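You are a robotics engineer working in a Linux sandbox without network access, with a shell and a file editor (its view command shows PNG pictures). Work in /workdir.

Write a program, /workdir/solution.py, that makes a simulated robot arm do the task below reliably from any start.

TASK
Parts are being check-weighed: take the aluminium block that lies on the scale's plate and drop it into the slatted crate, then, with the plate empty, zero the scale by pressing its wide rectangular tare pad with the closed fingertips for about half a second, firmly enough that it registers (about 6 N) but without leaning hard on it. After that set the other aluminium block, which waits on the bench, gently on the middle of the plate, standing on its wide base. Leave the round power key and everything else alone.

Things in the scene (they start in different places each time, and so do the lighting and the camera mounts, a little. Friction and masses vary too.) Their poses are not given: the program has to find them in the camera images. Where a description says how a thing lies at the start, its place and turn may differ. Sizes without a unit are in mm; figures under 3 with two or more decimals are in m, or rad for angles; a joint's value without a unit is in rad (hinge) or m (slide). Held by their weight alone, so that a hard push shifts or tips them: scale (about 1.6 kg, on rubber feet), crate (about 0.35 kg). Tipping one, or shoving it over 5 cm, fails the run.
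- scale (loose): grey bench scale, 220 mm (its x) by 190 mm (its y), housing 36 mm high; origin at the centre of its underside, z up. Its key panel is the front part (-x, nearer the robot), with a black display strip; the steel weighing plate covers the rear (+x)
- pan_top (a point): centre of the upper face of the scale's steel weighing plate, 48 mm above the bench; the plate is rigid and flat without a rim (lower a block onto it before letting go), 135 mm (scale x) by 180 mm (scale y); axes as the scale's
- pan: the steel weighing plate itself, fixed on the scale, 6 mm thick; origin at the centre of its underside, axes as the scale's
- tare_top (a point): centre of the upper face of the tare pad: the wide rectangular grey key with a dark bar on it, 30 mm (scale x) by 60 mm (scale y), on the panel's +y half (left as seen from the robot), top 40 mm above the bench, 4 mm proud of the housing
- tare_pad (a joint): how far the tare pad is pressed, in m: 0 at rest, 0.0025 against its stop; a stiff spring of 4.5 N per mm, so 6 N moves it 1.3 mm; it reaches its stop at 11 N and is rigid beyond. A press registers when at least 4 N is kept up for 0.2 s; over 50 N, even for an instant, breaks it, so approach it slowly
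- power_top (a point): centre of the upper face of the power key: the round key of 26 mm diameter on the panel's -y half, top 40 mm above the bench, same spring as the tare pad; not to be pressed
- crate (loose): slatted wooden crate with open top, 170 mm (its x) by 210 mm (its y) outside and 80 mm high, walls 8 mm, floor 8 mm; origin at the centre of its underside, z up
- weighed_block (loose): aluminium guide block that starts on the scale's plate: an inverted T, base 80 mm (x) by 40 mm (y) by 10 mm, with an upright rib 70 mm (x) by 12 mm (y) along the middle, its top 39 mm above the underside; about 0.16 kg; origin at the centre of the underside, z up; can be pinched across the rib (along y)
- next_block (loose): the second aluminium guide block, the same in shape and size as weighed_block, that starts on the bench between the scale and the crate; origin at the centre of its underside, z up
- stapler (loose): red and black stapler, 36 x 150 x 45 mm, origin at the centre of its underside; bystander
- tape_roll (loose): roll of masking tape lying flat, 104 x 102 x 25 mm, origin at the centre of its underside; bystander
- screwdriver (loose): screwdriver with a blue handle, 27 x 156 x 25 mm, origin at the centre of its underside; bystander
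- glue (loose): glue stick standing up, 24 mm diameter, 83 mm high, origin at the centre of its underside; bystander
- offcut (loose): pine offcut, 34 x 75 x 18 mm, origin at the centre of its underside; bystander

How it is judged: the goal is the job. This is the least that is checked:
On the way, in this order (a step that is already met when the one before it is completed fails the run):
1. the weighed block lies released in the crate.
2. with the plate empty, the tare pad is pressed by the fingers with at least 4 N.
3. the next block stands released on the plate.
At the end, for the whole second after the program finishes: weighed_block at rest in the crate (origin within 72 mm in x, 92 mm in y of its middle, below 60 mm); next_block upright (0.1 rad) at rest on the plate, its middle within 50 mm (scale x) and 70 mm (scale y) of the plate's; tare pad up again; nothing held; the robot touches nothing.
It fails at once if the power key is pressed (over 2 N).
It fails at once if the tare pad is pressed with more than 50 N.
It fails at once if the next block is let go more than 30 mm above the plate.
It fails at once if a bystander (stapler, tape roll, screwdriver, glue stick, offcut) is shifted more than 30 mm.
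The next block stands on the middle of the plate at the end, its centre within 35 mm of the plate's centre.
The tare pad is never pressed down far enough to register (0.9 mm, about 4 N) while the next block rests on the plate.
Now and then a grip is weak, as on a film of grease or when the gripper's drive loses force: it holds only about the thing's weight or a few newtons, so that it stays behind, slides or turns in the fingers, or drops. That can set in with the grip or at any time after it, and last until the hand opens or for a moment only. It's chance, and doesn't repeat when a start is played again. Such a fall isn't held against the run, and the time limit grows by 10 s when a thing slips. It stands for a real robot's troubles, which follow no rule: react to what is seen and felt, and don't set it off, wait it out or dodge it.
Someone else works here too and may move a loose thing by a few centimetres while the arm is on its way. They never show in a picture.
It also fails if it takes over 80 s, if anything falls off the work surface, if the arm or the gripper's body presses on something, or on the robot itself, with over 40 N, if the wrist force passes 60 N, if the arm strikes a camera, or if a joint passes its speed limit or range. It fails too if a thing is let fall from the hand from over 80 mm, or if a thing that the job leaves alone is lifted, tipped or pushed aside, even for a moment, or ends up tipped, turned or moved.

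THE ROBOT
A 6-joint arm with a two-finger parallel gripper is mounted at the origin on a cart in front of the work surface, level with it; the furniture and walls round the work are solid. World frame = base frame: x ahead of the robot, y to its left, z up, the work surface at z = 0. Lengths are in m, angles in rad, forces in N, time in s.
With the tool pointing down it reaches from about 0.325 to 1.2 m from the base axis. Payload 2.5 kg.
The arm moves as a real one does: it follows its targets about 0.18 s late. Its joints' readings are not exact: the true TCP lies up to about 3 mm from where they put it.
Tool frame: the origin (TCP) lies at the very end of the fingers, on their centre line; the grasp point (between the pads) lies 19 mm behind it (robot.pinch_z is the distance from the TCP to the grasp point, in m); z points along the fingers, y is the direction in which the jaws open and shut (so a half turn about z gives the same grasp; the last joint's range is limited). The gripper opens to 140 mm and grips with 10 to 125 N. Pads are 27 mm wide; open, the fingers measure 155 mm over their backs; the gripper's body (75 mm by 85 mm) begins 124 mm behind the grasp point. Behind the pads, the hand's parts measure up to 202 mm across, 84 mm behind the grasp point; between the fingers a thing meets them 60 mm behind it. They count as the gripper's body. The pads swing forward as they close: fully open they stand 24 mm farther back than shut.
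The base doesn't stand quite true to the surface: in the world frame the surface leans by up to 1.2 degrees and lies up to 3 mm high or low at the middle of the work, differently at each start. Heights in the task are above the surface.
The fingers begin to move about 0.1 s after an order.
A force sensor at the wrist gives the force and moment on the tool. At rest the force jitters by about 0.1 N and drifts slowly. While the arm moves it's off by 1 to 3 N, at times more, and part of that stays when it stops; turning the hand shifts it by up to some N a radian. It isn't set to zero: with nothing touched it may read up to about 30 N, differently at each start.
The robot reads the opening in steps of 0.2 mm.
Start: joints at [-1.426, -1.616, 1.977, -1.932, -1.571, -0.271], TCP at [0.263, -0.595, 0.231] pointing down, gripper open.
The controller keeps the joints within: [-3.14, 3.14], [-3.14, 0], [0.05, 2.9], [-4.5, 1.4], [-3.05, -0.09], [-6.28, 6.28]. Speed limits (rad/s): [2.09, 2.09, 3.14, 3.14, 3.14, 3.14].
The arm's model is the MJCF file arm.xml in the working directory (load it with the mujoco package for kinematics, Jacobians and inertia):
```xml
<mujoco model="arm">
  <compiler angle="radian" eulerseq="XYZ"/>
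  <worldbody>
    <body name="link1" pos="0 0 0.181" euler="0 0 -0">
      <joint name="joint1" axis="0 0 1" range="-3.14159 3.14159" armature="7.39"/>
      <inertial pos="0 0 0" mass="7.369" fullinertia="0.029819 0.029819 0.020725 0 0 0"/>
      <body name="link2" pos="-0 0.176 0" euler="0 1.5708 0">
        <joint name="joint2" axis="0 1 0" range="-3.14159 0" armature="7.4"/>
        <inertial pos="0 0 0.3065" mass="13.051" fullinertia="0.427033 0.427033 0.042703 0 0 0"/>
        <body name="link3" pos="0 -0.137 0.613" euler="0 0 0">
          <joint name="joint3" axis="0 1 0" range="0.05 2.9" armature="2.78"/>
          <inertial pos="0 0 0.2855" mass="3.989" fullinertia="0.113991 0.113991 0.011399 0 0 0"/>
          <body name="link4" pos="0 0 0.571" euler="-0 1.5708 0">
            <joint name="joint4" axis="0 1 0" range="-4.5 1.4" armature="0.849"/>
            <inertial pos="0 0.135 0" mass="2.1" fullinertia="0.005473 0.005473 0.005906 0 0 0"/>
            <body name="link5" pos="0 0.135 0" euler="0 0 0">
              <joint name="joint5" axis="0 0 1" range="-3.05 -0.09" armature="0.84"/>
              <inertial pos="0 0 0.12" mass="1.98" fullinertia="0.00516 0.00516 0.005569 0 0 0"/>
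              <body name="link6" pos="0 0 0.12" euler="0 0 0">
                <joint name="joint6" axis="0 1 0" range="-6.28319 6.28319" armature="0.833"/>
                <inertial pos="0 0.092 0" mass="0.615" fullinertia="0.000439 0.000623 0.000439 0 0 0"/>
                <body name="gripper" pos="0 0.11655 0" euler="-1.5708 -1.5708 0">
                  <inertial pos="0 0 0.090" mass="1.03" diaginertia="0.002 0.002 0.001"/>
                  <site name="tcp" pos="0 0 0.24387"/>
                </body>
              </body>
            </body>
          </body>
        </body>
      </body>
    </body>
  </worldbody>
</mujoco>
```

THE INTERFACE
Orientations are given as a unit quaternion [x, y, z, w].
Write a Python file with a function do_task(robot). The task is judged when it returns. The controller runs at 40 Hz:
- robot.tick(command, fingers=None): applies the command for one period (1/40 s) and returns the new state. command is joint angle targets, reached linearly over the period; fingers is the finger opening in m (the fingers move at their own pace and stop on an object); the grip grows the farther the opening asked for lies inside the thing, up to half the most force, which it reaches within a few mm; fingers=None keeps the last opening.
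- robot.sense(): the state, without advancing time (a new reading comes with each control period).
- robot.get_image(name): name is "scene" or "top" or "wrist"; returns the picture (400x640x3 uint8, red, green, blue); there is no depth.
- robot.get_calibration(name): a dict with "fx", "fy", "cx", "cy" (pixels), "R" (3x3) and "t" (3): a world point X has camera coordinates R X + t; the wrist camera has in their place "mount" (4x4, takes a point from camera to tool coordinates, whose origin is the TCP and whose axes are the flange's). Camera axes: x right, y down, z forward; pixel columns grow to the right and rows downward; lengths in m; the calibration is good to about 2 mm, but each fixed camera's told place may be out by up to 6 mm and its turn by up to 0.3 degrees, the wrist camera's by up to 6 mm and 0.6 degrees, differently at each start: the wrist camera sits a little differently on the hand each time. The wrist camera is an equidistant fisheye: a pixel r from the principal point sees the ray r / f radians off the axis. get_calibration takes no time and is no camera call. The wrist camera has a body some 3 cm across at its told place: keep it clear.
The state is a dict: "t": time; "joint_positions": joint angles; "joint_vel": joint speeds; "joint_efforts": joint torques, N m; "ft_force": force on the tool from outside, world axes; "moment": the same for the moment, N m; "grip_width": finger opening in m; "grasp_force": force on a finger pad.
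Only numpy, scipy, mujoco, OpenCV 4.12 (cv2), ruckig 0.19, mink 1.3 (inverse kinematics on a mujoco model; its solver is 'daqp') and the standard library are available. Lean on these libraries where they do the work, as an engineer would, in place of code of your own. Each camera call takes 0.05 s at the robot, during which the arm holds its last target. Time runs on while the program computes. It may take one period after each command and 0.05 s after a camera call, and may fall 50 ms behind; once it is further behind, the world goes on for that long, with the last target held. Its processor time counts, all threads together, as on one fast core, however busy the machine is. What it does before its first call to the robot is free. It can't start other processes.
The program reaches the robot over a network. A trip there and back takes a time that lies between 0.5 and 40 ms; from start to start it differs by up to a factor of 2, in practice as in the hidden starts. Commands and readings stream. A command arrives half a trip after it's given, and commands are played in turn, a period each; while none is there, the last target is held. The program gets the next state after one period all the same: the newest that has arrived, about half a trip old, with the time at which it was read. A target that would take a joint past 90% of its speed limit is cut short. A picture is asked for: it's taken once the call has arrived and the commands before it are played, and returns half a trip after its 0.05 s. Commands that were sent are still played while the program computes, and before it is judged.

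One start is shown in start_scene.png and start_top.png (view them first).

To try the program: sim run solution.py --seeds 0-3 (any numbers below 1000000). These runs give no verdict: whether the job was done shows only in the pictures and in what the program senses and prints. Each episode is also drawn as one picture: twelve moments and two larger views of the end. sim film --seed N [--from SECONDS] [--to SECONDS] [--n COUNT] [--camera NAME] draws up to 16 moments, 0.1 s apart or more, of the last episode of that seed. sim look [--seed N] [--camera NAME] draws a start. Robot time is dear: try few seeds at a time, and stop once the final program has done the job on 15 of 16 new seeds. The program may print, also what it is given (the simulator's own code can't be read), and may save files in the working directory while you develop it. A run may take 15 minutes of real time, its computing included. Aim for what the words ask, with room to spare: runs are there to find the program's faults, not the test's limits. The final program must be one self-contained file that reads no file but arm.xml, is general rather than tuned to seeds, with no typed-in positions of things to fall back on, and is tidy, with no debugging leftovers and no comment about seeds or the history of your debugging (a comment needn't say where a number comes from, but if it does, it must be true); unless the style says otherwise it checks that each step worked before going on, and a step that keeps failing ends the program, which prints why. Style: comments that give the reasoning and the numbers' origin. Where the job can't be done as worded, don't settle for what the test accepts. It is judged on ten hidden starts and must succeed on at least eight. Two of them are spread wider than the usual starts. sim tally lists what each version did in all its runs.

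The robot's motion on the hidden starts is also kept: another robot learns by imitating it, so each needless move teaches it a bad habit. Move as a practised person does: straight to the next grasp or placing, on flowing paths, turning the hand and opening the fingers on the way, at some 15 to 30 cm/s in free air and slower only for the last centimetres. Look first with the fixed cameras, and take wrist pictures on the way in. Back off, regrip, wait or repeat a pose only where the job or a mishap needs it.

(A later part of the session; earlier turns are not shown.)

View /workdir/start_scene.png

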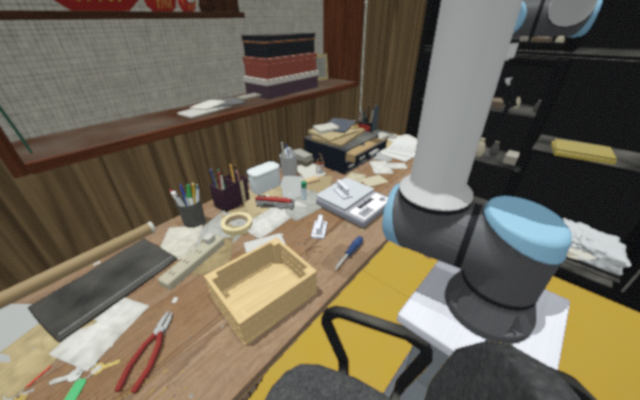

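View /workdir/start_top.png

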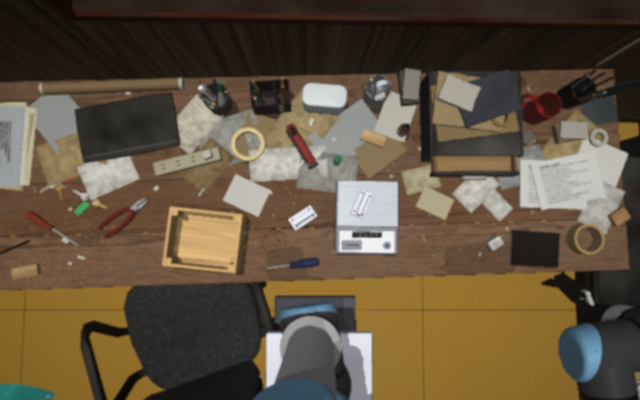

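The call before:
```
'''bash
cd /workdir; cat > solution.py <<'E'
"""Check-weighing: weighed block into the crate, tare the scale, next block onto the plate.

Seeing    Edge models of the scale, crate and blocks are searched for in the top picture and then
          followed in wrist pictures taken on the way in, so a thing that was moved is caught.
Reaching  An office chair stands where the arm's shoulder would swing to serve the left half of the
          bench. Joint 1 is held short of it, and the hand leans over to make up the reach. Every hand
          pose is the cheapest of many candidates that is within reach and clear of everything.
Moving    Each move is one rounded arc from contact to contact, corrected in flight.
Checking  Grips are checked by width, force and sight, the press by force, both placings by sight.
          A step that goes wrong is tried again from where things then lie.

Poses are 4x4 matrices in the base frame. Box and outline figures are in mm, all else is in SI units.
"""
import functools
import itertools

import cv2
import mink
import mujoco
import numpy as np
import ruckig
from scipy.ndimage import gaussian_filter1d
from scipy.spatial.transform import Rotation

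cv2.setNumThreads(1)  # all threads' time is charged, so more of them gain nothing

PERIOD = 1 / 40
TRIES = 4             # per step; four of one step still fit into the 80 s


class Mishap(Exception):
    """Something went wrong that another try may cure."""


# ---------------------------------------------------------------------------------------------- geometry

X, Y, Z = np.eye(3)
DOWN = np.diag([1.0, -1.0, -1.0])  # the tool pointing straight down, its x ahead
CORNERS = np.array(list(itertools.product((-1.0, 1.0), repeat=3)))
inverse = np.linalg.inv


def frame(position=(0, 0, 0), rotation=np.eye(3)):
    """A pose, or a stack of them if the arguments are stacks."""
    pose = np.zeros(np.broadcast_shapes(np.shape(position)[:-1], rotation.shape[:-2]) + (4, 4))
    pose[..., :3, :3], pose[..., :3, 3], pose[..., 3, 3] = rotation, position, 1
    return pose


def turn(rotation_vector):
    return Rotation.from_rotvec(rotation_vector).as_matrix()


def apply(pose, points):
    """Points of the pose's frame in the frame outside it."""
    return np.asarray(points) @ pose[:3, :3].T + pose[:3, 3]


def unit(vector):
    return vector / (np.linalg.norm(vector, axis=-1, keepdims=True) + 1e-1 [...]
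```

PRESS, PAD_STIFFNESS = 6.0, 4500.0


class Thing:
    """A loose thing's latest known pose, or None while it is held."""

    def __init__(self, name, shape, pose):
        self.name, self.shape, self.pose = name, shape, pose
        self.seen_at = None  # when the wrist camera last saw it
        self.lost = False    # it has left the hand unseen, somewhere near pose


class Job:
    def __init__(self, robot):
        self.arm = Arm(robot)
        # The bench is square to gravity. Its height is the nominal one until the wrist has seen the scale.
        up = self.arm.up
        self.bench = frame(0.55 * up[0] * Z, turn(np.cross(Z, up)))
        self.load, self.held, self.width = None, None, 0.0  # the block in the hand, its pose there, the jaws' gap
        self.survey(robot)

    # ---- knowing where things are

    def standing(self, position, rotation=np.eye(3), height=0.0):
        """The pose of a thing that is turned so, and stands this high over the bench at position's x and y."""
        x, y, _ = apply(inverse(self.bench), position)
        return self.bench @ frame((x, y, height), rotation)

    def levelled(self, pose, height):
        return self.standing(pose[:3, 3], turn(np.arctan2(pose[1, 0], pose[0, 0]) * Z), height)

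    def survey(self, robot):
        """Find everything in the top picture, to about 15 mm."""
        lens = robot.get_calibration("top")
        view = View(robot.get_image("top"), lens, inverse(frame(lens["t"], lens["R"])))
        flat = (0.02, 0.02, 1e-4, 1e-4, 1e-4, 0.2)
        middle, half_turn = self.standing(0.58 * X), np.arange(-np.pi / 2, np.pi / 2, 0.1)

        def thing(name, shape, fits, least):
            score, pose = best_of(fits)
            if score < least:
                raise Mishap(f"the {name} isn't in the top picture")
            return Thing(name, shape, pose)

        # The search covers the bench's depth and the whole width that the hand can reach.
        self.scale = thing("scale", SCALE, view.find(SCALE, middle, (0.24, 0.5), half_turn[6:-6], 0.006, 2, flat), 0.3)
        self.crate = thing("crate", CRATE, view.find(CRATE, middle, (0.24, 0.5), half_turn, 0.006, 2, flat), 0.25)
        # Blocks are a mere 27 pixels long here: any best guess will do until the wrist camera has looked.
        plate = view.within(cv2.erode(view.cover(self.scale.pose, [PLATE]), np.ones((5, 5))))
        fits = plate.find(BLOCK, self.scale.pose @ frame(PLATE_TOP), (0.05, 0.07), half_turn[::2], 0.002, 4, flat)
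        self.weighed = thing("weighed block", BLOCK, fits, 0)
        self.next = thing("next block", BLOCK, self.scan_bench(view, 0.0025, flat), 0)
        self.bystanders = bystanders(view, self.bench)

    def scan_bench(self, view, cell, spread):
        """Fits of a block anywhere between the scale and the crate, marked down unless they are colourless."""
        view = view.within(1 - (view.cover(self.scale.pose, [HOUSING]) | view.cover(self.crate.pose, [CRATE_OUTSIDE])))
        right, left = sorted(thing.pose[1, 3] for thing in (self.scale, self.crate))
        fits = []
        for x, y in zip(*table((0.45, 0.58, 0.71), right + (left - right) * np.array([0.25, 0.75]))):  # tiles, for the parallax
            fits += view.find(BLOCK, self.standing((x, y, 0)), (0.07, (left - right) / 4), np.arange(16) * np.pi / 16, cell, 2, spread)
        return [(score * view.greyness(apply(pose, BLOCK_SKIN * 0.7)).mean() ** 2, pose) for score, pose in fits]

    def track(self, view, thing, thorough):
        """Update a thing's pose from a wrist picture. Unless thorough, a good fit where it was is enough."""
        shape, pose = thing.shape, thing.pose
        if view.shows(shape, pose) < 0.4:
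            return
        # The scale is large enough to show its height, and so the bench's. The others' heights follow.
        spread = (0.01, 0.01, 0.003 if shape is SCALE else 0.001, 0.002, 0.002, 0.2)
        fits = [view.fit(shape, pose, spread)]
        if fits[0][0] < (0.62 if thorough else 0.5):
            if shape is BLOCK:
                fits += view.find(shape, pose, 0.05, np.arange(-9, 9) * np.pi / 18, 0.002, 2, spread)
            else:
                fits += view.find(shape, pose, 0.06, np.arange(-4, 5) * 0.08, 0.004, 1, spread)
        if best_of(fits)[0] < SURE and thing is self.next and thing.seen_at is None:
            fits += self.scan_bench(view, 0.002, spread)
        score, pose = best_of(fits)
        if score >= SURE:
            if shape is SCALE:
                self.raise_bench(apply(inverse(self.bench), pose[:3, 3])[2])
            thing.pose, thing.seen_at = pose, self.arm.state["t"]

    def raise_bench(self, by):
        shift = frame(by * Z)
        self.bench = shift @ self.bench
        for thing in (self.crate, self.weighed, self.next):
            if thing.pose is not None and thing.seen_at is None:
                thing.pose = shift @ thing.pose

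    def watch(self, target):
        """Take a wrist picture and bring the held block, the target and its surroundings up to date."""
        view, tcp = self.arm.look()
        if self.load:
            self.check_seat(view, tcp)
            view.hide(tcp @ self.held, [BASE, RIB])
        for thing in (self.scale, self.crate, self.weighed, self.next):
            near = thing.pose is not None and not thing.lost and np.linalg.norm(thing.pose[:3, 3] - tcp[:3, 3]) < 0.35
            if near and (thing is target or thing is not self.weighed):
                self.track(view, thing, thing is target)

    def check_seat(self, view, tcp):
        """See whether the block has slid or turned between the pads, and if so, where it sits now."""
        spread = (0.004,) * 3 + (0.05,) * 3
        score, pose = view.fit(BLOCK, tcp @ self.held, spread)
        if score < SURE + 0.05:
            angles, slides = table(np.radians(np.arange(-60, 61, 8)), (0, 0.005, 0.01, 0.015, 0.02))
            pivot = frame(-0.01 * Z)  # the middle of the pads' hold
            guesses = frame(-slides[:, None] * Z) @ tcp @ pivot @ frame(rotation=turn(angles[:, None] * Y)) @ inverse(pivot) @ self.held
            guesses = sorted(guesses, key=lambda guess: -view.fit(BLOCK, guess, spread, (4,))[0])
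            score, pose = best_of([(score, pose)] + [view.fit(BLOCK, guess, spread) for guess in guesses[:4]])
        seat = inverse(tcp) @ pose
        # Smaller changes than these are the fit's own scatter.
        if score >= SURE and (angle_between(seat, self.held) > 0.08 or np.linalg.norm((seat - self.held)[:3, 3]) > 0.005):
            print(f"the {self.load.name} has shifted in the fingers")
            self.held = seat

    def recover(self, block):
        """Find a block that has left the hand, however it has come to lie."""
        self.arm.opening = 0.09  # so that the fingers hide little
        self.arm.hold(0.4)       # time for it to come to rest
        for backed_off in (None, 0.1, 0.17):
            if backed_off:
                self.travel(functools.partial(self.aim_look, block.pose[:3, 3], backed_off), None, rise=0.02)
                self.arm.hold(0.2)
            view, _ = self.arm.look()
            for other in (self.weighed, self.next):
                if other is not block:
                    view.hide(other.pose, [BASE, RIB])
            fits = []
            for rest in RESTS:
                lowest = (BLOCK_SKIN @ rest[2]).min()
                turns = np.arange(18 if rest is RESTS[0] else 36) * np.pi / 18
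                for height in self.supports(block.pose[:3, 3]):
                    guess = self.standing(block.pose[:3, 3], rest, height - lowest)
                    fits += view.find(BLOCK, guess, 0.1, turns, 0.002, 3, (0.01, 0.01, 0.003, 0.1, 0.1, 0.2))
                if best_of(fits)[0] > 0.55:
                    break
            score, pose = best_of(fits)
            if score >= SURE + 0.05:
                block.pose, block.lost, block.seen_at = pose, False, self.arm.state["t"]
                return
        raise Mishap(f"the {block.name} is nowhere to be seen")

    def supports(self, position):
        """The heights of the surfaces within 8 cm of a place."""
        return [0.0] + [solid[0][2] + solid[1][2]
                        for thing, solid in ((self.scale, PLATE), (self.scale, HOUSING), (self.crate, CRATE_FLOOR))
                        if (abs(apply(inverse(thing.pose), position) - solid[0]) < solid[1] + 0.08)[:2].all()]

    def in_crate(self, block):
        x, y, z = abs(apply(inverse(self.crate.pose) @ block.pose, BLOCK_MIDDLE))
        return x < 0.077 and y < 0.097 and z < 0.06

    def off_centre(self, block):
        """How far a block stands from the plate's middle; infinite unless it is upright on the plate."""
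        on_plate = inverse(self.scale.pose @ frame(PLATE_TOP)) @ block.pose
        return np.linalg.norm(on_plate[:2, 3]) if on_plate[2, 2] > 0.99 and abs(on_plate[2, 3]) < 0.008 else np.inf

    # ---- choosing hand poses

    def space(self):
        # Margins: 2 mm from what the fingertips must come close to, more from what is known less well.
        obstacles = [(self.bench, solid, 0.002) for solid in FURNITURE]
        obstacles += [(self.scale.pose, solid, 0.002) for solid in (HOUSING, PLATE)] + [(self.scale.pose, POWER_KEY, 0.01)]
        obstacles += [(self.crate.pose, wall, 0.01) for wall in CRATE_WALLS] + [(self.crate.pose, CRATE_FLOOR, 0.002)]
        obstacles += [(pose, solid, 0.012) for pose, solid in self.bystanders]
        obstacles += [(block.pose, solid, 0.002) for block in (self.weighed, self.next)
                      if block.pose is not None and not block.lost for solid in (BASE, RIB)]
        return Space(self.arm.joint1_limit, obstacles)

    def turning(self, poses):
        """The cost of turning the hand from how it is held now."""
        return 0.35 * angle_between(poses, pose_of(self.arm.target))

    def choose_grasp(self, space, block, pose, keep=None):
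        """Index into GRASPS for the block lying at pose, with its next stop in mind."""
        poses = pose @ GRASPS.pose
        costs = GRASPS.cost + self.turning(poses) + np.where((GRASPS.skew != 0) & (pose[2, 2] < 0.99), np.inf, 0)
        stop = self.crate.pose[:3, 3] if block is self.weighed else apply(self.scale.pose, PLATE_TOP)
        needed = stop @ space.left - SIDESTEP  # the reach that leaning must add there
        if needed > 0:
            costs += 0.2 * np.arccos(np.clip(unit(poses[:, :3, 0] * (1, 1, 0)) @ space.left, -1, 1))
        if block is self.next:
            # The block must land level, so the hand has to take it with the lean it needs at the plate.
            costs += np.where(self.serves_plate(space), 15 * np.maximum(needed + 0.02 - GRASPS.reach, 0), 6)
        # The open fingers are checked as far forward as they will swing in closing.
        swing = setback(GRASPS.opening) - setback(GRASPS.width)
        return space.choose(poses, costs, lambda k: hand_points(GRASPS.opening[k]) + swing[k] * Z * (pose[2, 2] < 0.99), keep)

    def serves_plate(self, space):
        """Which grasps can stand the block within 20 mm of the plate's middle."""
        needed = apply(self.scale.pose, PLATE_TOP) @ space.left - SIDESTEP
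        return (GRASPS.reach > needed - 0.02) & (abs(GRASPS.pitch) < MAX_LEAN)

    def aim_grasp(self, block, keep):
        k = self.choose_grasp(self.space(), block, block.pose, keep)
        if k is None:
            raise Mishap(f"no grasp on the {block.name} is within reach")
        self.arm.opening = GRASPS.opening[k]
        return k, block.pose @ GRASPS.pose[k]

    def aim(self, poses, costs, keep, where, opening=None):
        points = hand_points(self.arm.opening if opening is None else opening, self.held)
        k = self.space().choose(poses, costs + self.turning(poses), lambda _: points, keep)
        if k is None:
            raise Mishap(f"{where} is out of reach")
        return k, poses[k]

    def aim_crate(self, keep):
        """Let go low, near the crate's middle, with the block as level as the hand's reach allows."""
        heading, lean, short, fall = table(np.arange(18) * np.pi / 9, np.radians(np.arange(0, 61, 6)),
                                           (0, 0.02, 0.035, 0.05), (0.012, 0.025, 0.04))
        hand = leaning(heading, lean)
        block = hand @ self.held[:3, :3]
        middle = self.crate.pose[:3, 3] + 0.008 * Z - short[:, None] * self.space().left
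        middle[:, 2] += fall - ((BLOCK_SKIN - BLOCK_MIDDLE) @ block[:, 2].T).min(0)
        poses = frame(middle - hand @ apply(self.held, BLOCK_MIDDLE), hand)
        tipped = np.arccos(np.clip(block[:, 2, 2], -1, 1))
        return self.aim(poses, 1.2 * tipped + 12 * fall + 6 * short, keep, "the crate", self.width + 0.025)

    def aim_pad(self, keep):
        """The fingertips' lowest edge over the tare pad, if need be up to 16 mm towards its nearer end."""
        heading, lean, short = table(np.arange(24) * np.pi / 12, np.r_[0, np.radians(np.arange(10, 71, 4))], (0, 0.008, 0.016))
        hand = leaning(heading, lean)
        touch = apply(self.scale.pose, TARE_TOP + HOVER * Z - short[:, None] * Y)
        poses = frame(touch + PAD_HALF * hand[:, :, 0] * (lean > 0)[:, None], hand)
        away = hand[:, :, 0] @ unit(TARE_TOP * (1, 1, 0))  # with the camera off the scale, the hand hides it
        return self.aim(poses, 25 * short + 0.3 * away * (lean == 0), keep, "the tare pad")

    def aim_plate(self, keep):
        """The block level over the plate's middle, if need be up to 24 mm short of it."""
        heading, short = table(np.arange(72) * np.pi / 36, (0, 0.006, 0.012, 0.018, 0.024))
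        spots = frame(apply(self.scale.pose, PLATE_TOP + HOVER * Z) - short[:, None] * self.space().left,
                      self.bench[:3, :3] @ turn(heading[:, None] * Z))
        return self.aim(spots @ inverse(self.held), 25 * short, keep, "the plate's middle", self.width + 0.025)

    def aim_bench(self, lay, keep):
        """A place on the bench, near where the block lay, from which a grasp that serves the plate is possible."""
        space = self.space()
        between = (self.scale.pose[:3, 3] + self.crate.pose[:3, 3]) / 2
        flat = turn(-np.arctan2(lay[1, 0], lay[0, 0]) * Z) @ lay[:3, :3] if lay[2, 2] < 0.9 else np.eye(3)
        spots = np.array([self.standing(place, turn(heading * Z) @ rest, HOVER - (BLOCK_SKIN @ rest[2]).min())
                          for rest in (np.eye(3), flat) for heading in np.arange(12) * np.pi / 6
                          for place in (lay[:3, 3], between, between + 0.05 * Y, between - 0.05 * Y, between + 0.06 * X)])
        poses = spots @ inverse(self.held)
        costs = 4 * np.linalg.norm(spots[:, :3, 3] - lay[:3, 3], axis=1) + 2 * (spots[:, 2, 2] < 0.9)
        for _ in range(25):
            k, pose = self.aim(poses, costs, keep, "a free place on the bench", self.width + 0.025)
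            grasp = self.choose_grasp(space, self.next, frame(-HOVER * Z) @ spots[k])
            if grasp is not None and self.serves_plate(space)[grasp]:
                return k, pose
            costs[k] = np.inf
        raise Mishap("no place on the bench allows a grasp that reaches the plate")

    def aim_look(self, position, distance, keep):
        """The hand pointing at a place from this far away."""
        hand = leaning(*table(np.arange(12) * np.pi / 6, np.radians(np.arange(0, 61, 10))))
        return self.aim(frame(position - distance * hand[:, :, 2], hand), 0, keep, "a place to look from")

    # ---- acting

    def step(self, target):
        """One period of motion, with an eye on the load."""
        self.arm.command(target)
        if self.load and self.arm.state["grip_width"] < self.width - 0.005:
            block = self.let_go()
            block.pose, block.lost = self.levelled(block.pose, self.supports(block.pose[:3, 3])[-1]), True
            raise Mishap(f"the {block.name} slipped out of the fingers")

    def travel(self, aim, target, rise=0.04, creep=False):
        """Go to the pose that aim(earlier choice) gives as (choice, pose), and return the last choice.

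        If there is a target it is watched on the way, and the goal follows it. With creep the move ends
        at creeping speed instead of at rest.
        """
        arm = self.arm
        choice, pose = aim(None)
        while True:
            goal = coordinates_of(pose, arm.target[5])
            distances, path = self.space().route(arm.target, goal, hand_points(arm.opening, self.held), rise)
            length = distances[-1]
            # Each picture stalls the command stream, so there are few: at these distances from the goal.
            pictures = [left for left in (0.45, 0.27, 0.14, 0.055) if target and left < max(length - 0.06, 0.06)]
            along, correction = Ramp([SPEED], 2.5, 20), Ramp([0.12] * 3 + [0.4, 0.4, 0.8], 5, 40)
            along.input.current_velocity = [max(arm.velocity @ unit((path[1] - path[0])[:3]), 0)]
            along.input.target_velocity = [CREEP * creep]
            shift = np.zeros(6)
            while True:
                left = length - along.position[0]
                if pictures and left <= pictures[0]:
                    pictures.pop(0)
                    self.watch(target)
                    choice, pose = aim(choice)
                    shift = coordinates_of(pose, goal[5]) - goal
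                    if np.linalg.norm(shift[:3]) > 0.05 or abs(shift[3:]).max() > 0.3:
                        break  # too far from the planned arc to trust its clearance
                # While a large correction is under way the hand stays above the things' tops.
                waiting = np.linalg.norm((shift - correction.position) * (1, 1, 1, 0.04, 0.04, 0.04)) > 0.008
                along.input.max_velocity = [SPEED if left > 0.11 else CLOSE_SPEED]
                along.step([length - 0.035 * waiting])
                correction.step(shift)
                here = np.array([np.interp(along.position[0], distances, column) for column in path.T])
                self.step(here + correction.position)
                if np.linalg.norm(arm.forces[-1] - arm.resting_force()) > 15:  # five times the error in motion
                    arm.command(coordinates_of(arm.tcp(), goal[5]) + 0.005 * np.eye(6)[2])
                    raise Mishap("the hand ran into something")
                if along.done and not waiting and (creep or correction.done):
                    return choice
            rise = 0.0

    def touch_down(self, depth):
        """Creep down until something pushes back; returns the force sensor's zero from just before."""
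        arm, start = self.arm, self.arm.target[2]
        while start - arm.target[2] < depth:
            self.step(arm.target - CREEP * PERIOD * np.eye(6)[2])
            zero = arm.resting_force()
            if (arm.forces[-1] - zero)[2] > 1.5:
                arm.target[2] = arm.tcp()[2, 3]  # the target ran ahead by the arm's lag
                return zero
        raise Mishap("nothing was felt where the surface should be")

    def pick(self, block):
        arm = self.arm
        if block.lost:
            self.recover(block)
        k = self.travel(functools.partial(self.aim_grasp, block), block)
        if block.seen_at is None or arm.state["t"] - block.seen_at > 3:
            block.lost = True
            raise Mishap(f"the {block.name} wasn't seen on the way in")
        # The arm settles in the 0.25 s that the fingers take to arrive. 10 mm of squeeze is the full grip.
        width = GRASPS.width[k]
        arm.opening = width - 0.01
        arm.hold(0.9, until=lambda: arm.state["grasp_force"] > 25 and arm.state["grip_width"] < width + 0.003)
        if arm.state["grasp_force"] < 10 or abs(arm.state["grip_width"] - width) > 0.004:
            gap, force, arm.opening = arm.state["grip_width"], arm.state["grasp_force"], GRASPS.opening[k]
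            arm.hold(0.3)
            raise Mishap(f"a poor grip on the {block.name}: {1000 * gap:.0f} mm, {force:.0f} N")
        self.load, self.held, self.width, block.pose = block, GRASPS.held[k], width, None

    def let_go(self):
        """Open the fingers by 25 mm; returns the block, noted where the hand had it."""
        arm, block = self.arm, self.load
        block.pose, self.load, self.held = arm.tcp() @ self.held, None, None
        arm.opening = self.width + 0.025
        arm.hold(0.5, until=lambda: arm.state["grip_width"] > self.width + 0.015)
        return block

    def set_down(self, aim, target):
        self.travel(aim, target, creep=True)
        self.touch_down(HOVER + 0.015)
        self.let_go()

    def clear_plate(self):
        block = self.weighed
        if block.lost:
            self.recover(block)
            if self.in_crate(block):
                return
        if not self.load:
            self.pick(block)
        self.travel(self.aim_crate, self.crate)
        self.let_go()
        # Grey amid the pine shows that the block is in, whichever way it has fallen.
        view, _ = self.arm.look()
        inside = view.cover(self.crate.pose, [box((-72, 72), (-92, 92), (8, 40))]) & view.cover(self.crate.pose, [box((-77, 77), (-97, 97), (80, 80))])
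        colours = view.image[(inside & view.free) > 0] + 5.0
        if (colours.min(1) / colours.max(1) > 0.85).sum() < 250:  # a sixteenth of the block from this close
            block.lost = True
            raise Mishap("the weighed block isn't to be seen in the crate")

    def tare(self):
        arm = self.arm
        arm.opening = 0.0
        self.travel(self.aim_pad, self.scale, creep=True)
        top = arm.target[2] - HOVER
        zero = self.touch_down(HOVER + 0.008)
        pressed = 0.0
        for _ in range(round(2 / PERIOD)):
            force = (arm.forces[-1] - zero)[2]
            pressed = pressed + PERIOD if force > 4.8 else 0.0  # 4 N register; the rest is for the zero's error
            if pressed >= 0.45:  # the arm's lag adds a little
                return
            target = arm.target.copy()
            target[2] += 0.1 * (force - PRESS) / PAD_STIFFNESS
            arm.command(target)
        raise Mishap("the press on the tare pad didn't hold")

    def load_plate(self):
        block = self.next
        if block.lost:
            self.recover(block)
        if not self.load:
            if self.off_centre(block) < 0.03:
                return self.withdraw()
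            self.lay = block.pose
            self.pick(block)
        try:
            self.aim_plate(None)
        except Mishap:
            choice = self.aim_bench(self.lay, None)
            self.set_down(lambda _: choice, None)
            raise Mishap("the next block was set down for a grasp that reaches the plate") from None
        self.set_down(self.aim_plate, self.scale)
        self.withdraw()
        placed = self.arm.state["t"]
        self.watch(block)
        block.lost = block.seen_at < placed
        if block.lost or self.off_centre(block) > 0.03:
            raise Mishap("the next block isn't seen upright on the plate's middle")

    def withdraw(self):
        """Back off by 7 cm along the line of approach, and come to rest."""
        start, ramp = self.arm.target.copy(), Ramp([0.2], 3.5, 28)
        away = np.r_[unit(Z - pose_of(start)[:3, 2]), 0, 0, 0]
        while not ramp.done:
            ramp.step([0.07])
            self.arm.command(start + ramp.position[0] * away)

    def run(self):
        for name, step in (("clearing the plate", self.clear_plate), ("taring", self.tare), ("loading the plate", self.load_plate)):
            for _ in range(TRIES):
                try:
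                    step()
                    break
                except Mishap as mishap:
                    print(f"{name}, at {self.arm.state['t']:.1f} s: {mishap}")
            else:
                raise Mishap(f"{name} failed {TRIES} times")


def do_task(robot):
    try:
        job = Job(robot)
        job.run()
        print(f"done: the next block stands {1000 * job.off_centre(job.next):.0f} mm from the plate's middle")
    except Mishap as mishap:
        print(f"gave up: {mishap}")
E
cat > off.py <<'E'
"""offline: survey + planning on the look pictures with a kinematic stand-in robot (no wrist vision)"""
import pickle,time,sys,numpy as np,cv2
import solution as S
from solution import *
np.set_printoptions(precision=3,suppress=True,linewidth=200)
L=pickle.load(open('looks.pkl','rb')); D0=pickle.load(open('d/s1799220825.434.pkl','rb'))
class Fake:
    def __init__(s,k): s.k=k; s.st=dict(D0['s']); s.Q=[]; s.job=None
    def sense(s): return s.st
    def get_calibration(s,n): return L[s.k][1] if n=='top' else D0[n][1]
    def get_image(s,n): return L[s.k][0] if n=='top' else D0[n][0]
    def tick(s,q,f):
        s.Q.append(np.array(q)); j=s.job
        s.st=dict(s.st,t=s.st['t']+.025,joint_positions=np.array(q),grip_width=j.width if j.load else f); return s.st
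def desc(p): return f"lean {np.degrees(np.arccos(-p[2,2])):2.0f} hd {np.degrees(np.arctan2(p[1,0],p[0,0])):4.0f}"
def run(k,mod=None):
    r=Fake(k); t=time.process_time(); j=Job(r); r.job=j; ts=time.process_time()-t
    if mod: mod(j)
    j.watch=lambda t:None; out=[]; tm=[]
    def go(aim,**kw):
        t=time.process_time(); c,p=aim(None); t1=time.process_time(); aim(c); tm.append((t1-t,time.process_time()-t1))
        j.travel(aim,None,**kw); return c,p
    def pick(b):
        c,p=go(functools.partial(j.aim_grasp,b)); lay=b.pose
        j.load,j.held,j.width,b.pose=b,GRASPS.held[c],GRASPS.width[c],None; j.arm.opening=j.width-.01
        out.append(f"[w{j.width*1000:.0f} sk{np.degrees(GRASPS.skew[c]):3.0f} {desc(p)} sl{j.space().slack(p)*1000:4.0f}]"); return lay
    try:
        pick(j.weighed); c,p=go(j.aim_crate); b=p@j.held; out.append(f"crate {desc(p)} tip{np.degrees(np.arccos(min(1,b[2,2]))):3.0f} z{(apply(b,BLOCK_SKIN)[:,2].min()-j.crate.pose[2,3]-.008)*1000:3.0f}"); j.let_go()
        j.arm.opening=0; c,p=go(j.aim_pad); out.append('pad '+desc(p))
        lay=pick(j.next)
        try: j.aim_plate(None)
        except Mishap:
            out.append('PARK'); ch=j.aim_bench(lay,None); j.travel(lambda _:ch,None); j.let_go(); j.next.pose=frame(-HOVER*Z)@j.next.pose; pick(j.next)
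        c,p=go(j.aim_plate); j.let_go(); out.append(f"plate {desc(p)} off{j.off_centre(j.next)*1000:3.0f}")
    except Mishap as e: out.append('FAIL '+str(e))
    Q=np.array(r.Q+[r.Q[-1]]*2) if r.Q else np.zeros((2,6))
    print(k,f"{ts:.2f} t={r.st['t']:.1f}",*out,'q1 %.3f'%(Q[:,0].max()-j.arm.joint1_limit),'v %.2f'%(abs(np.diff(Q,axis=0))*40/[2.09,2.09,3.14,3.14,3.14,3.14]).max(),'ms',(np.max(tm,0)*1000).round() if tm else '')
    return j
if __name__=='__main__':
    ims=[]
    for k in range(48):
        r=Fake(k); j=Job(r); im,c=L[k]; v=View(im,c,inverse(frame(c['t'],c['R']))); o=im[...,::-1].copy()
        for p,b in j.bystanders+[(j.weighed.pose,BASE),(j.next.pose,BASE)]:
            cv2.polylines(o,[cv2.convexHull(np.int32(v.project(apply(p,b[0]+CORNERS*(b[1]+.003)))))],True,(0,255,0))
        ims.append(o[110:310,140:500]); run(k)
    cv2.imwrite('m.png',np.vstack([np.hstack(ims[i:i+5]) for i in range(0,45,5)]))
E
OPENBLAS_NUM_THREADS=1 python3 off.py
```

View /workdir/m.png

```text
0 0.49 t=13.3 [w12 sk  0 lean  1 hd   68 sl 260] crate lean 48 hd   80 tip 48 z 12 pad lean  0 hd   30 [w12 sk  0 lean  1 hd  -31 sl  88] plate lean  1 hd  -30 off  0 q1 -0.016 v 0.49 ms [13.  8.]
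1 0.52 t=19.0 [w12 sk-20 lean 65 hd   95 sl   3] crate lean 54 hd  100 tip 11 z 12 pad lean 66 hd   90 [w12 sk  0 lean 50 hd  180 sl  86] plate lean 51 hd   80 off 12 q1 -0.003 v 0.39 ms [15. 11.]
2 0.45 t=11.9 [w12 sk  0 lean  1 hd  -41 sl 214] crate lean 12 hd   60 tip 12 z 12 pad lean  0 hd   45 [w12 sk  0 lean 15 hd   58 sl  40] plate lean 15 hd   60 off  0 q1 -0.043 v 0.28 ms [ 8. 10.]
3 0.48 t=16.4 [w12 sk 10 lean 55 hd   65 sl   2] crate lean 48 hd   60 tip  7 z 12 pad lean 54 hd   90 [w12 sk  0 lean 50 hd  139 sl  85] plate lean 51 hd   80 off  0 q1 -0.005 v 0.59 ms [12. 12.]
4 0.48 t=12.0 [w12 sk  0 lean  1 hd   12 sl 319] crate lean 12 hd   40 tip 12 z 12 pad lean  0 hd   30 [w12 sk  0 lean  5 hd  -21 sl  86] plate lean  5 hd  -20 off  0 q1 -0.033 v 0.41 ms [11. 10.]
5 0.51 t=17.6 [w70 sk  0 lean 56 hd  104 sl   5] crate lean 36 hd  120 tip 19 z 12 pad lean 58 hd   90 [w12 sk-10 lean 50 hd  179 sl  30] plate lean 51 hd   80 off  0 q1 -0.009 v 0.33 ms [14.  7.]
6 0.47 t=13.7 [w12 sk  0 lean  1 hd   72 sl 158] crate lean 42 hd   80 tip 42 z 12 pad lean  0 hd   30 [w12 sk  0 lean 30 hd   36 sl  19] plate lean 30 hd   35 off  0 q1 -0.040 v 0.30 ms [9. 9.]
7 0.48 t=12.2 [w12 sk  0 lean  1 hd  -46 sl 317] crate lean 18 hd   60 tip 18 z 12 pad lean  0 hd   30 [w70 sk  0 lean  1 hd   24 sl  86] plate lean  1 hd   25 off  0 q1 -0.062 v 0.32 ms [10.  8.]
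8 0.48 t=12.3 [w12 sk  0 lean  1 hd  -88 sl  88] crate lean 30 hd   60 tip 30 z 12 pad lean  0 hd   30 [w12 sk  0 lean 10 hd   10 sl  33] plate lean 10 hd   10 off  0 q1 -0.068 v 0.37 ms [11.  9.]
9 0.47 t=17.1 [w12 sk-30 lean 60 hd  101 sl   2] crate lean 54 hd  100 tip  6 z 12 pad lean 58 hd   90 [w12 sk-30 lean 50 hd   92 sl 378] plate lean 51 hd   80 off 12 q1 -0.002 v 0.37 ms [35. 33.]
10 0.49 t=13.5 [w12 sk  0 lean  1 hd   71 sl 250] crate lean 36 hd   80 tip 36 z 12 pad lean  0 hd   30 [w12 sk  0 lean  5 hd   24 sl  18] plate lean  5 hd   25 off  0 q1 -0.039 v 0.29 ms [8. 9.]
11 0.48 t=13.5 [w12 sk  0 lean  1 hd   48 sl 410] crate lean 18 hd   80 tip 18 z 12 pad lean  0 hd   45 [w70 sk  0 lean  1 hd   50 sl  22] plate lean  1 hd   50 off  0 q1 -0.050 v 0.32 ms [10. 10.]
12 0.46 t=14.0 [w12 sk  0 lean 20 hd  -78 sl   7] crate lean  0 hd  -80 tip 20 z 12 pad lean 26 hd   60 [w12 sk  0 lean 20 hd  105 sl 230] plate lean 20 hd  100 off  0 q1 -0.012 v 0.39 ms [ 9. 10.]
13 0.48 t=16.2 [w70 sk  0 lean 56 hd   92 sl   6] crate lean 36 hd  100 tip 19 z 12 pad lean 70 hd  105 [w12 sk  0 lean 60 hd   74 sl 224] plate lean 61 hd   80 off  0 q1 -0.006 v 0.34 ms [13.  8.]
14 0.44 t=10.7 [w12 sk  0 lean 40 hd  100 sl  31] crate lean 36 hd  100 tip  4 z 12 pad lean 38 hd   90 FAIL no grasp on the next block is within reach q1 -0.058 v 0.25 ms [8. 7.]
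15 0.56 t=14.8 [w12 sk  0 lean 45 hd  108 sl  28] crate lean 42 hd  100 tip  3 z 12 pad lean 42 hd   90 [w70 sk  0 lean 40 hd   86 sl 179] plate lean 41 hd   85 off  0 q1 -0.048 v 0.30 ms [12. 12.]
16 0.41 t=12.5 [w12 sk  0 lean  1 hd   37 sl 334] crate lean 30 hd   60 tip 30 z 12 pad lean  0 hd   30 [w12 sk  0 lean  1 hd   20 sl  80] plate lean  1 hd   20 off  0 q1 -0.034 v 0.34 ms [10.  8.]
17 0.50 t=13.6 [w12 sk  0 lean  1 hd   44 sl 368] crate lean 36 hd   80 tip 36 z 12 pad lean  0 hd   30 [w12 sk  0 lean  1 hd   71 sl 128] plate lean  1 hd   70 off  0 q1 -0.053 v 0.29 ms [9. 9.]
18 0.47 t=17.0 [w80 sk  0 lean 71 hd  113 sl   5] crate lean 36 hd  100 tip 34 z 12 pad lean 58 hd   90 [w12 sk  0 lean 45 hd   93 sl 353] plate lean 46 hd   85 off  0 q1 -0.008 v 0.32 ms [37. 10.]
19 0.46 t=15.5 [w12 sk  0 lean 50 hd  116 sl  25] crate lean 48 hd  120 tip  2 z 12 pad lean 50 hd   90 [w12 sk  0 lean 35 hd  129 sl 196] plate lean 36 hd   85 off  0 q1 -0.034 v 0.35 ms [ 9. 10.]
20 0.45 t=16.2 [w70 sk  0 lean 66 hd  101 sl   5] crate lean 42 hd  100 tip 23 z 12 pad lean 58 hd  105 [w12 sk  0 lean 50 hd   92 sl 296] plate lean 51 hd   90 off  0 q1 -0.010 v 0.27 ms [12.  8.]
21 0.57 t=13.1 [w12 sk  0 lean  1 hd  -19 sl 141] crate lean 42 hd   80 tip 42 z 12 pad lean  0 hd   30 [w12 sk  0 lean 20 hd   17 sl  26] plate lean 20 hd   15 off  0 q1 -0.024 v 0.30 ms [11.  9.]
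22 0.48 t=13.7 [w12 sk  0 lean 25 hd  -79 sl  13] crate lean  0 hd  -80 tip 25 z 12 pad lean 30 hd   60 [w12 sk  0 lean 20 hd   51 sl 225] plate lean 20 hd   60 off  0 q1 -0.022 v 0.34 ms [9. 9.]
23 0.47 t=13.4 [w12 sk  0 lean  1 hd   -2 sl 211] crate lean 48 hd   80 tip 48 z 12 pad lean  0 hd   30 [w12 sk  0 lean  5 hd   70 sl  26] plate lean  6 hd   70 off  0 q1 -0.037 v 0.34 ms [12.  8.]
24 0.40 t=16.6 [w70 sk  0 lean 51 hd   81 sl  19] crate lean 36 hd   80 tip 14 z 12 pad lean 58 hd  105 [w12 sk  0 lean 45 hd   92 sl 339] plate lean 46 hd   80 off  0 q1 -0.008 v 0.40 ms [7. 6.]
25 0.33 t=13.0 [w12 sk  0 lean  1 hd    5 sl 178] crate lean 30 hd   80 tip 30 z 12 pad lean  0 hd   45 [w12 sk  0 lean 15 hd  120 sl  29] plate lean 15 hd  120 off  0 q1 -0.053 v 0.27 ms [6. 6.]
26 0.32 t=12.8 [w12 sk  0 lean  1 hd  -85 sl 182] crate lean 36 hd   60 tip 36 z 12 pad lean  0 hd   30 [w12 sk  0 lean  1 hd  -19 sl  58] plate lean  1 hd  -20 off  0 q1 -0.066 v 0.46 ms [7. 6.]
27 0.32 t=16.3 [w70 sk  0 lean 56 hd   77 sl  15] crate lean 36 hd   80 tip 19 z 12 pad lean 54 hd   90 [w12 sk  0 lean 45 hd    2 sl  12] plate lean 46 hd   70 off  0 q1 -0.032 v 0.55 ms [9. 6.]
28 0.32 t=14.1 [w12 sk  0 lean  1 hd  -85 sl 157] crate lean 42 hd   80 tip 42 z 12 pad lean  0 hd   30 [w12 sk  0 lean  1 hd  101 sl  50] plate lean  1 hd  100 off  0 q1 -0.026 v 0.32 ms [7. 6.]
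29 0.32 t=13.8 [w12 sk  0 lean  1 hd  -51 sl 145] crate lean 42 hd   80 tip 42 z 12 pad lean  0 hd   30 [w12 sk  0 lean 15 hd   78 sl  27] plate lean 16 hd   80 off  0 q1 -0.056 v 0.32 ms [6. 6.]
30 0.34 t=14.1 [w12 sk  0 lean  1 hd  -37 sl 237] crate lean 42 hd   80 tip 42 z 12 pad lean  0 hd   30 [w12 sk  0 lean 15 hd  115 sl  27] plate lean 15 hd  115 off  0 q1 -0.036 v 0.31 ms [7. 6.]
31 0.32 t=13.8 [w12 sk 10 lean 40 hd   30 sl  32] crate lean 36 hd   40 tip  4 z 12 pad lean 34 hd   75 [w12 sk  0 lean 30 hd   19 sl 125] plate lean 30 hd   50 off  0 q1 -0.053 v 0.47 ms [6. 6.]
32 0.34 t=14.2 [w12 sk  0 lean  1 hd -103 sl 207] crate lean 36 hd   80 tip 36 z 12 pad lean  0 hd   30 [w70 sk  0 lean 10 hd   43 sl  19] plate lean 10 hd   45 off  0 q1 -0.051 v 0.38 ms [7. 6.]
33 0.36 t=14.5 [w12 sk  0 lean  1 hd  -96 sl 292] crate lean 42 hd   80 tip 42 z 12 pad lean  0 hd   30 [w12 sk  0 lean 15 hd   23 sl  22] plate lean 15 hd   25 off  0 q1 -0.023 v 0.32 ms [10. 10.]
34 0.33 t=14.1 [w12 sk  0 lean  1 hd   72 sl 331] crate lean 48 hd   80 tip 48 z 12 pad lean  0 hd   30 [w12 sk  0 lean  1 hd    7 sl  82] plate lean  1 hd    5 off  0 q1 -0.024 v 0.34 ms [7. 6.]
35 0.33 t=15.7 [w12 sk  0 lean 40 hd   80 sl  27] crate lean 36 hd   80 tip  4 z 12 pad lean 42 hd   90 [w12 sk  0 lean 45 hd  118 sl 280] plate lean 46 hd   90 off  0 q1 -0.057 v 0.32 ms [6. 6.]
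36 0.32 t=13.2 [w12 sk  0 lean  1 hd   47 sl 213] crate lean 24 hd   80 tip 24 z 12 pad lean  0 hd   45 [w12 sk  0 lean 20 hd  103 sl  32] plate lean 20 hd  105 off  0 q1 -0.048 v 0.25 ms [7. 6.]
37 0.32 t=13.6 [w12 sk  0 lean  1 hd    8 sl 387] crate lean 36 hd   80 tip 36 z 12 pad lean  0 hd   30 [w12 sk  0 lean  1 hd   79 sl 105] plate lean  1 hd   80 off  0 q1 -0.078 v 0.28 ms [11.  9.]
38 0.37 t=12.9 [w12 sk  0 lean  1 hd    6 sl 219] crate lean 36 hd   60 tip 36 z 12 pad lean  0 hd   30 [w12 sk  0 lean 15 hd   47 sl  41] plate lean 15 hd   45 off  0 q1 -0.051 v 0.38 ms [9. 6.]
39 0.32 t=17.9 [w12 sk-20 lean 55 hd  110 sl   7] crate lean 48 hd  100 tip  7 z 12 pad lean 50 hd   90 [w12 sk  0 lean 10 hd   26 sl  22] PARK [w12 sk 20 lean 46 hd   80 sl 224] plate lean 46 hd   80 off  6 q1 -0.003 v 0.59 ms [14. 14.]
40 0.32 t=15.0 [w70 sk  0 lean 36 hd   82 sl  34] crate lean 36 hd   80 tip  1 z 12 pad lean 34 hd   75 [w12 sk  0 lean 25 hd  131 sl 182] plate lean 26 hd   85 off  0 q1 -0.043 v 0.34 ms [6. 6.]
41 0.31 t=12.9 [w12 sk  0 lean  1 hd   22 sl 194] crate lean 36 hd   60 tip 36 z 12 pad lean  0 hd   30 [w12 sk  0 lean  5 hd  105 sl  31] plate lean  5 hd  105 off  0 q1 -0.060 v 0.37 ms [6. 6.]
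42 0.32 t=14.5 [w12 sk  0 lean  1 hd  -48 sl 421] crate lean 30 hd   60 tip 30 z 12 pad lean  0 hd   30 [w12 sk  0 lean 10 hd  109 sl  23] plate lean 10 hd  110 off  0 q1 -0.013 v 0.35 ms [7. 6.]
43 0.41 t=13.1 [w12 sk  0 lean  1 hd   -3 sl 248] crate lean 36 hd   60 tip 36 z 12 pad lean  0 hd   30 [w12 sk  0 lean 10 hd   75 sl  27] plate lean 11 hd   75 off  0 q1 -0.073 v 0.37 ms [6. 6.]
44 0.33 t=12.2 [w12 sk  0 lean  1 hd   -6 sl 187] crate lean 30 hd   60 tip 30 z 12 pad lean  0 hd   30 [w12 sk  0 lean  1 hd  104 sl  51] plate lean  1 hd  105 off  0 q1 -0.073 v 0.32 ms [6. 6.]
45 0.34 t=15.0 [w12 sk  0 lean  1 hd  -77 sl 370] crate lean 36 hd   80 tip 36 z 12 pad lean  0 hd   30 [w70 sk  0 lean 15 hd   47 sl  34] plate lean 15 hd   45 off  0 q1 -0.029 v 0.34 ms [6. 6.]
46 0.34 t=13.6 [w12 sk  0 lean  1 hd  -70 sl 274] crate lean 42 hd   80 tip 42 z 12 pad lean  0 hd   30 [w12 sk  0 lean  1 hd   64 sl  56] plate lean  1 hd   65 off  0 q1 -0.016 v 0.31 ms [11.  6.]
47 0.34 t=13.5 [w12 sk  0 lean  1 hd   31 sl 383] crate lean 30 hd   60 tip 30 z 12 pad lean  0 hd   30 [w12 sk  0 lean 15 hd   17 sl  25] plate lean 15 hd   15 off  0 q1 -0.042 v 0.30 ms [6. 7.]
```

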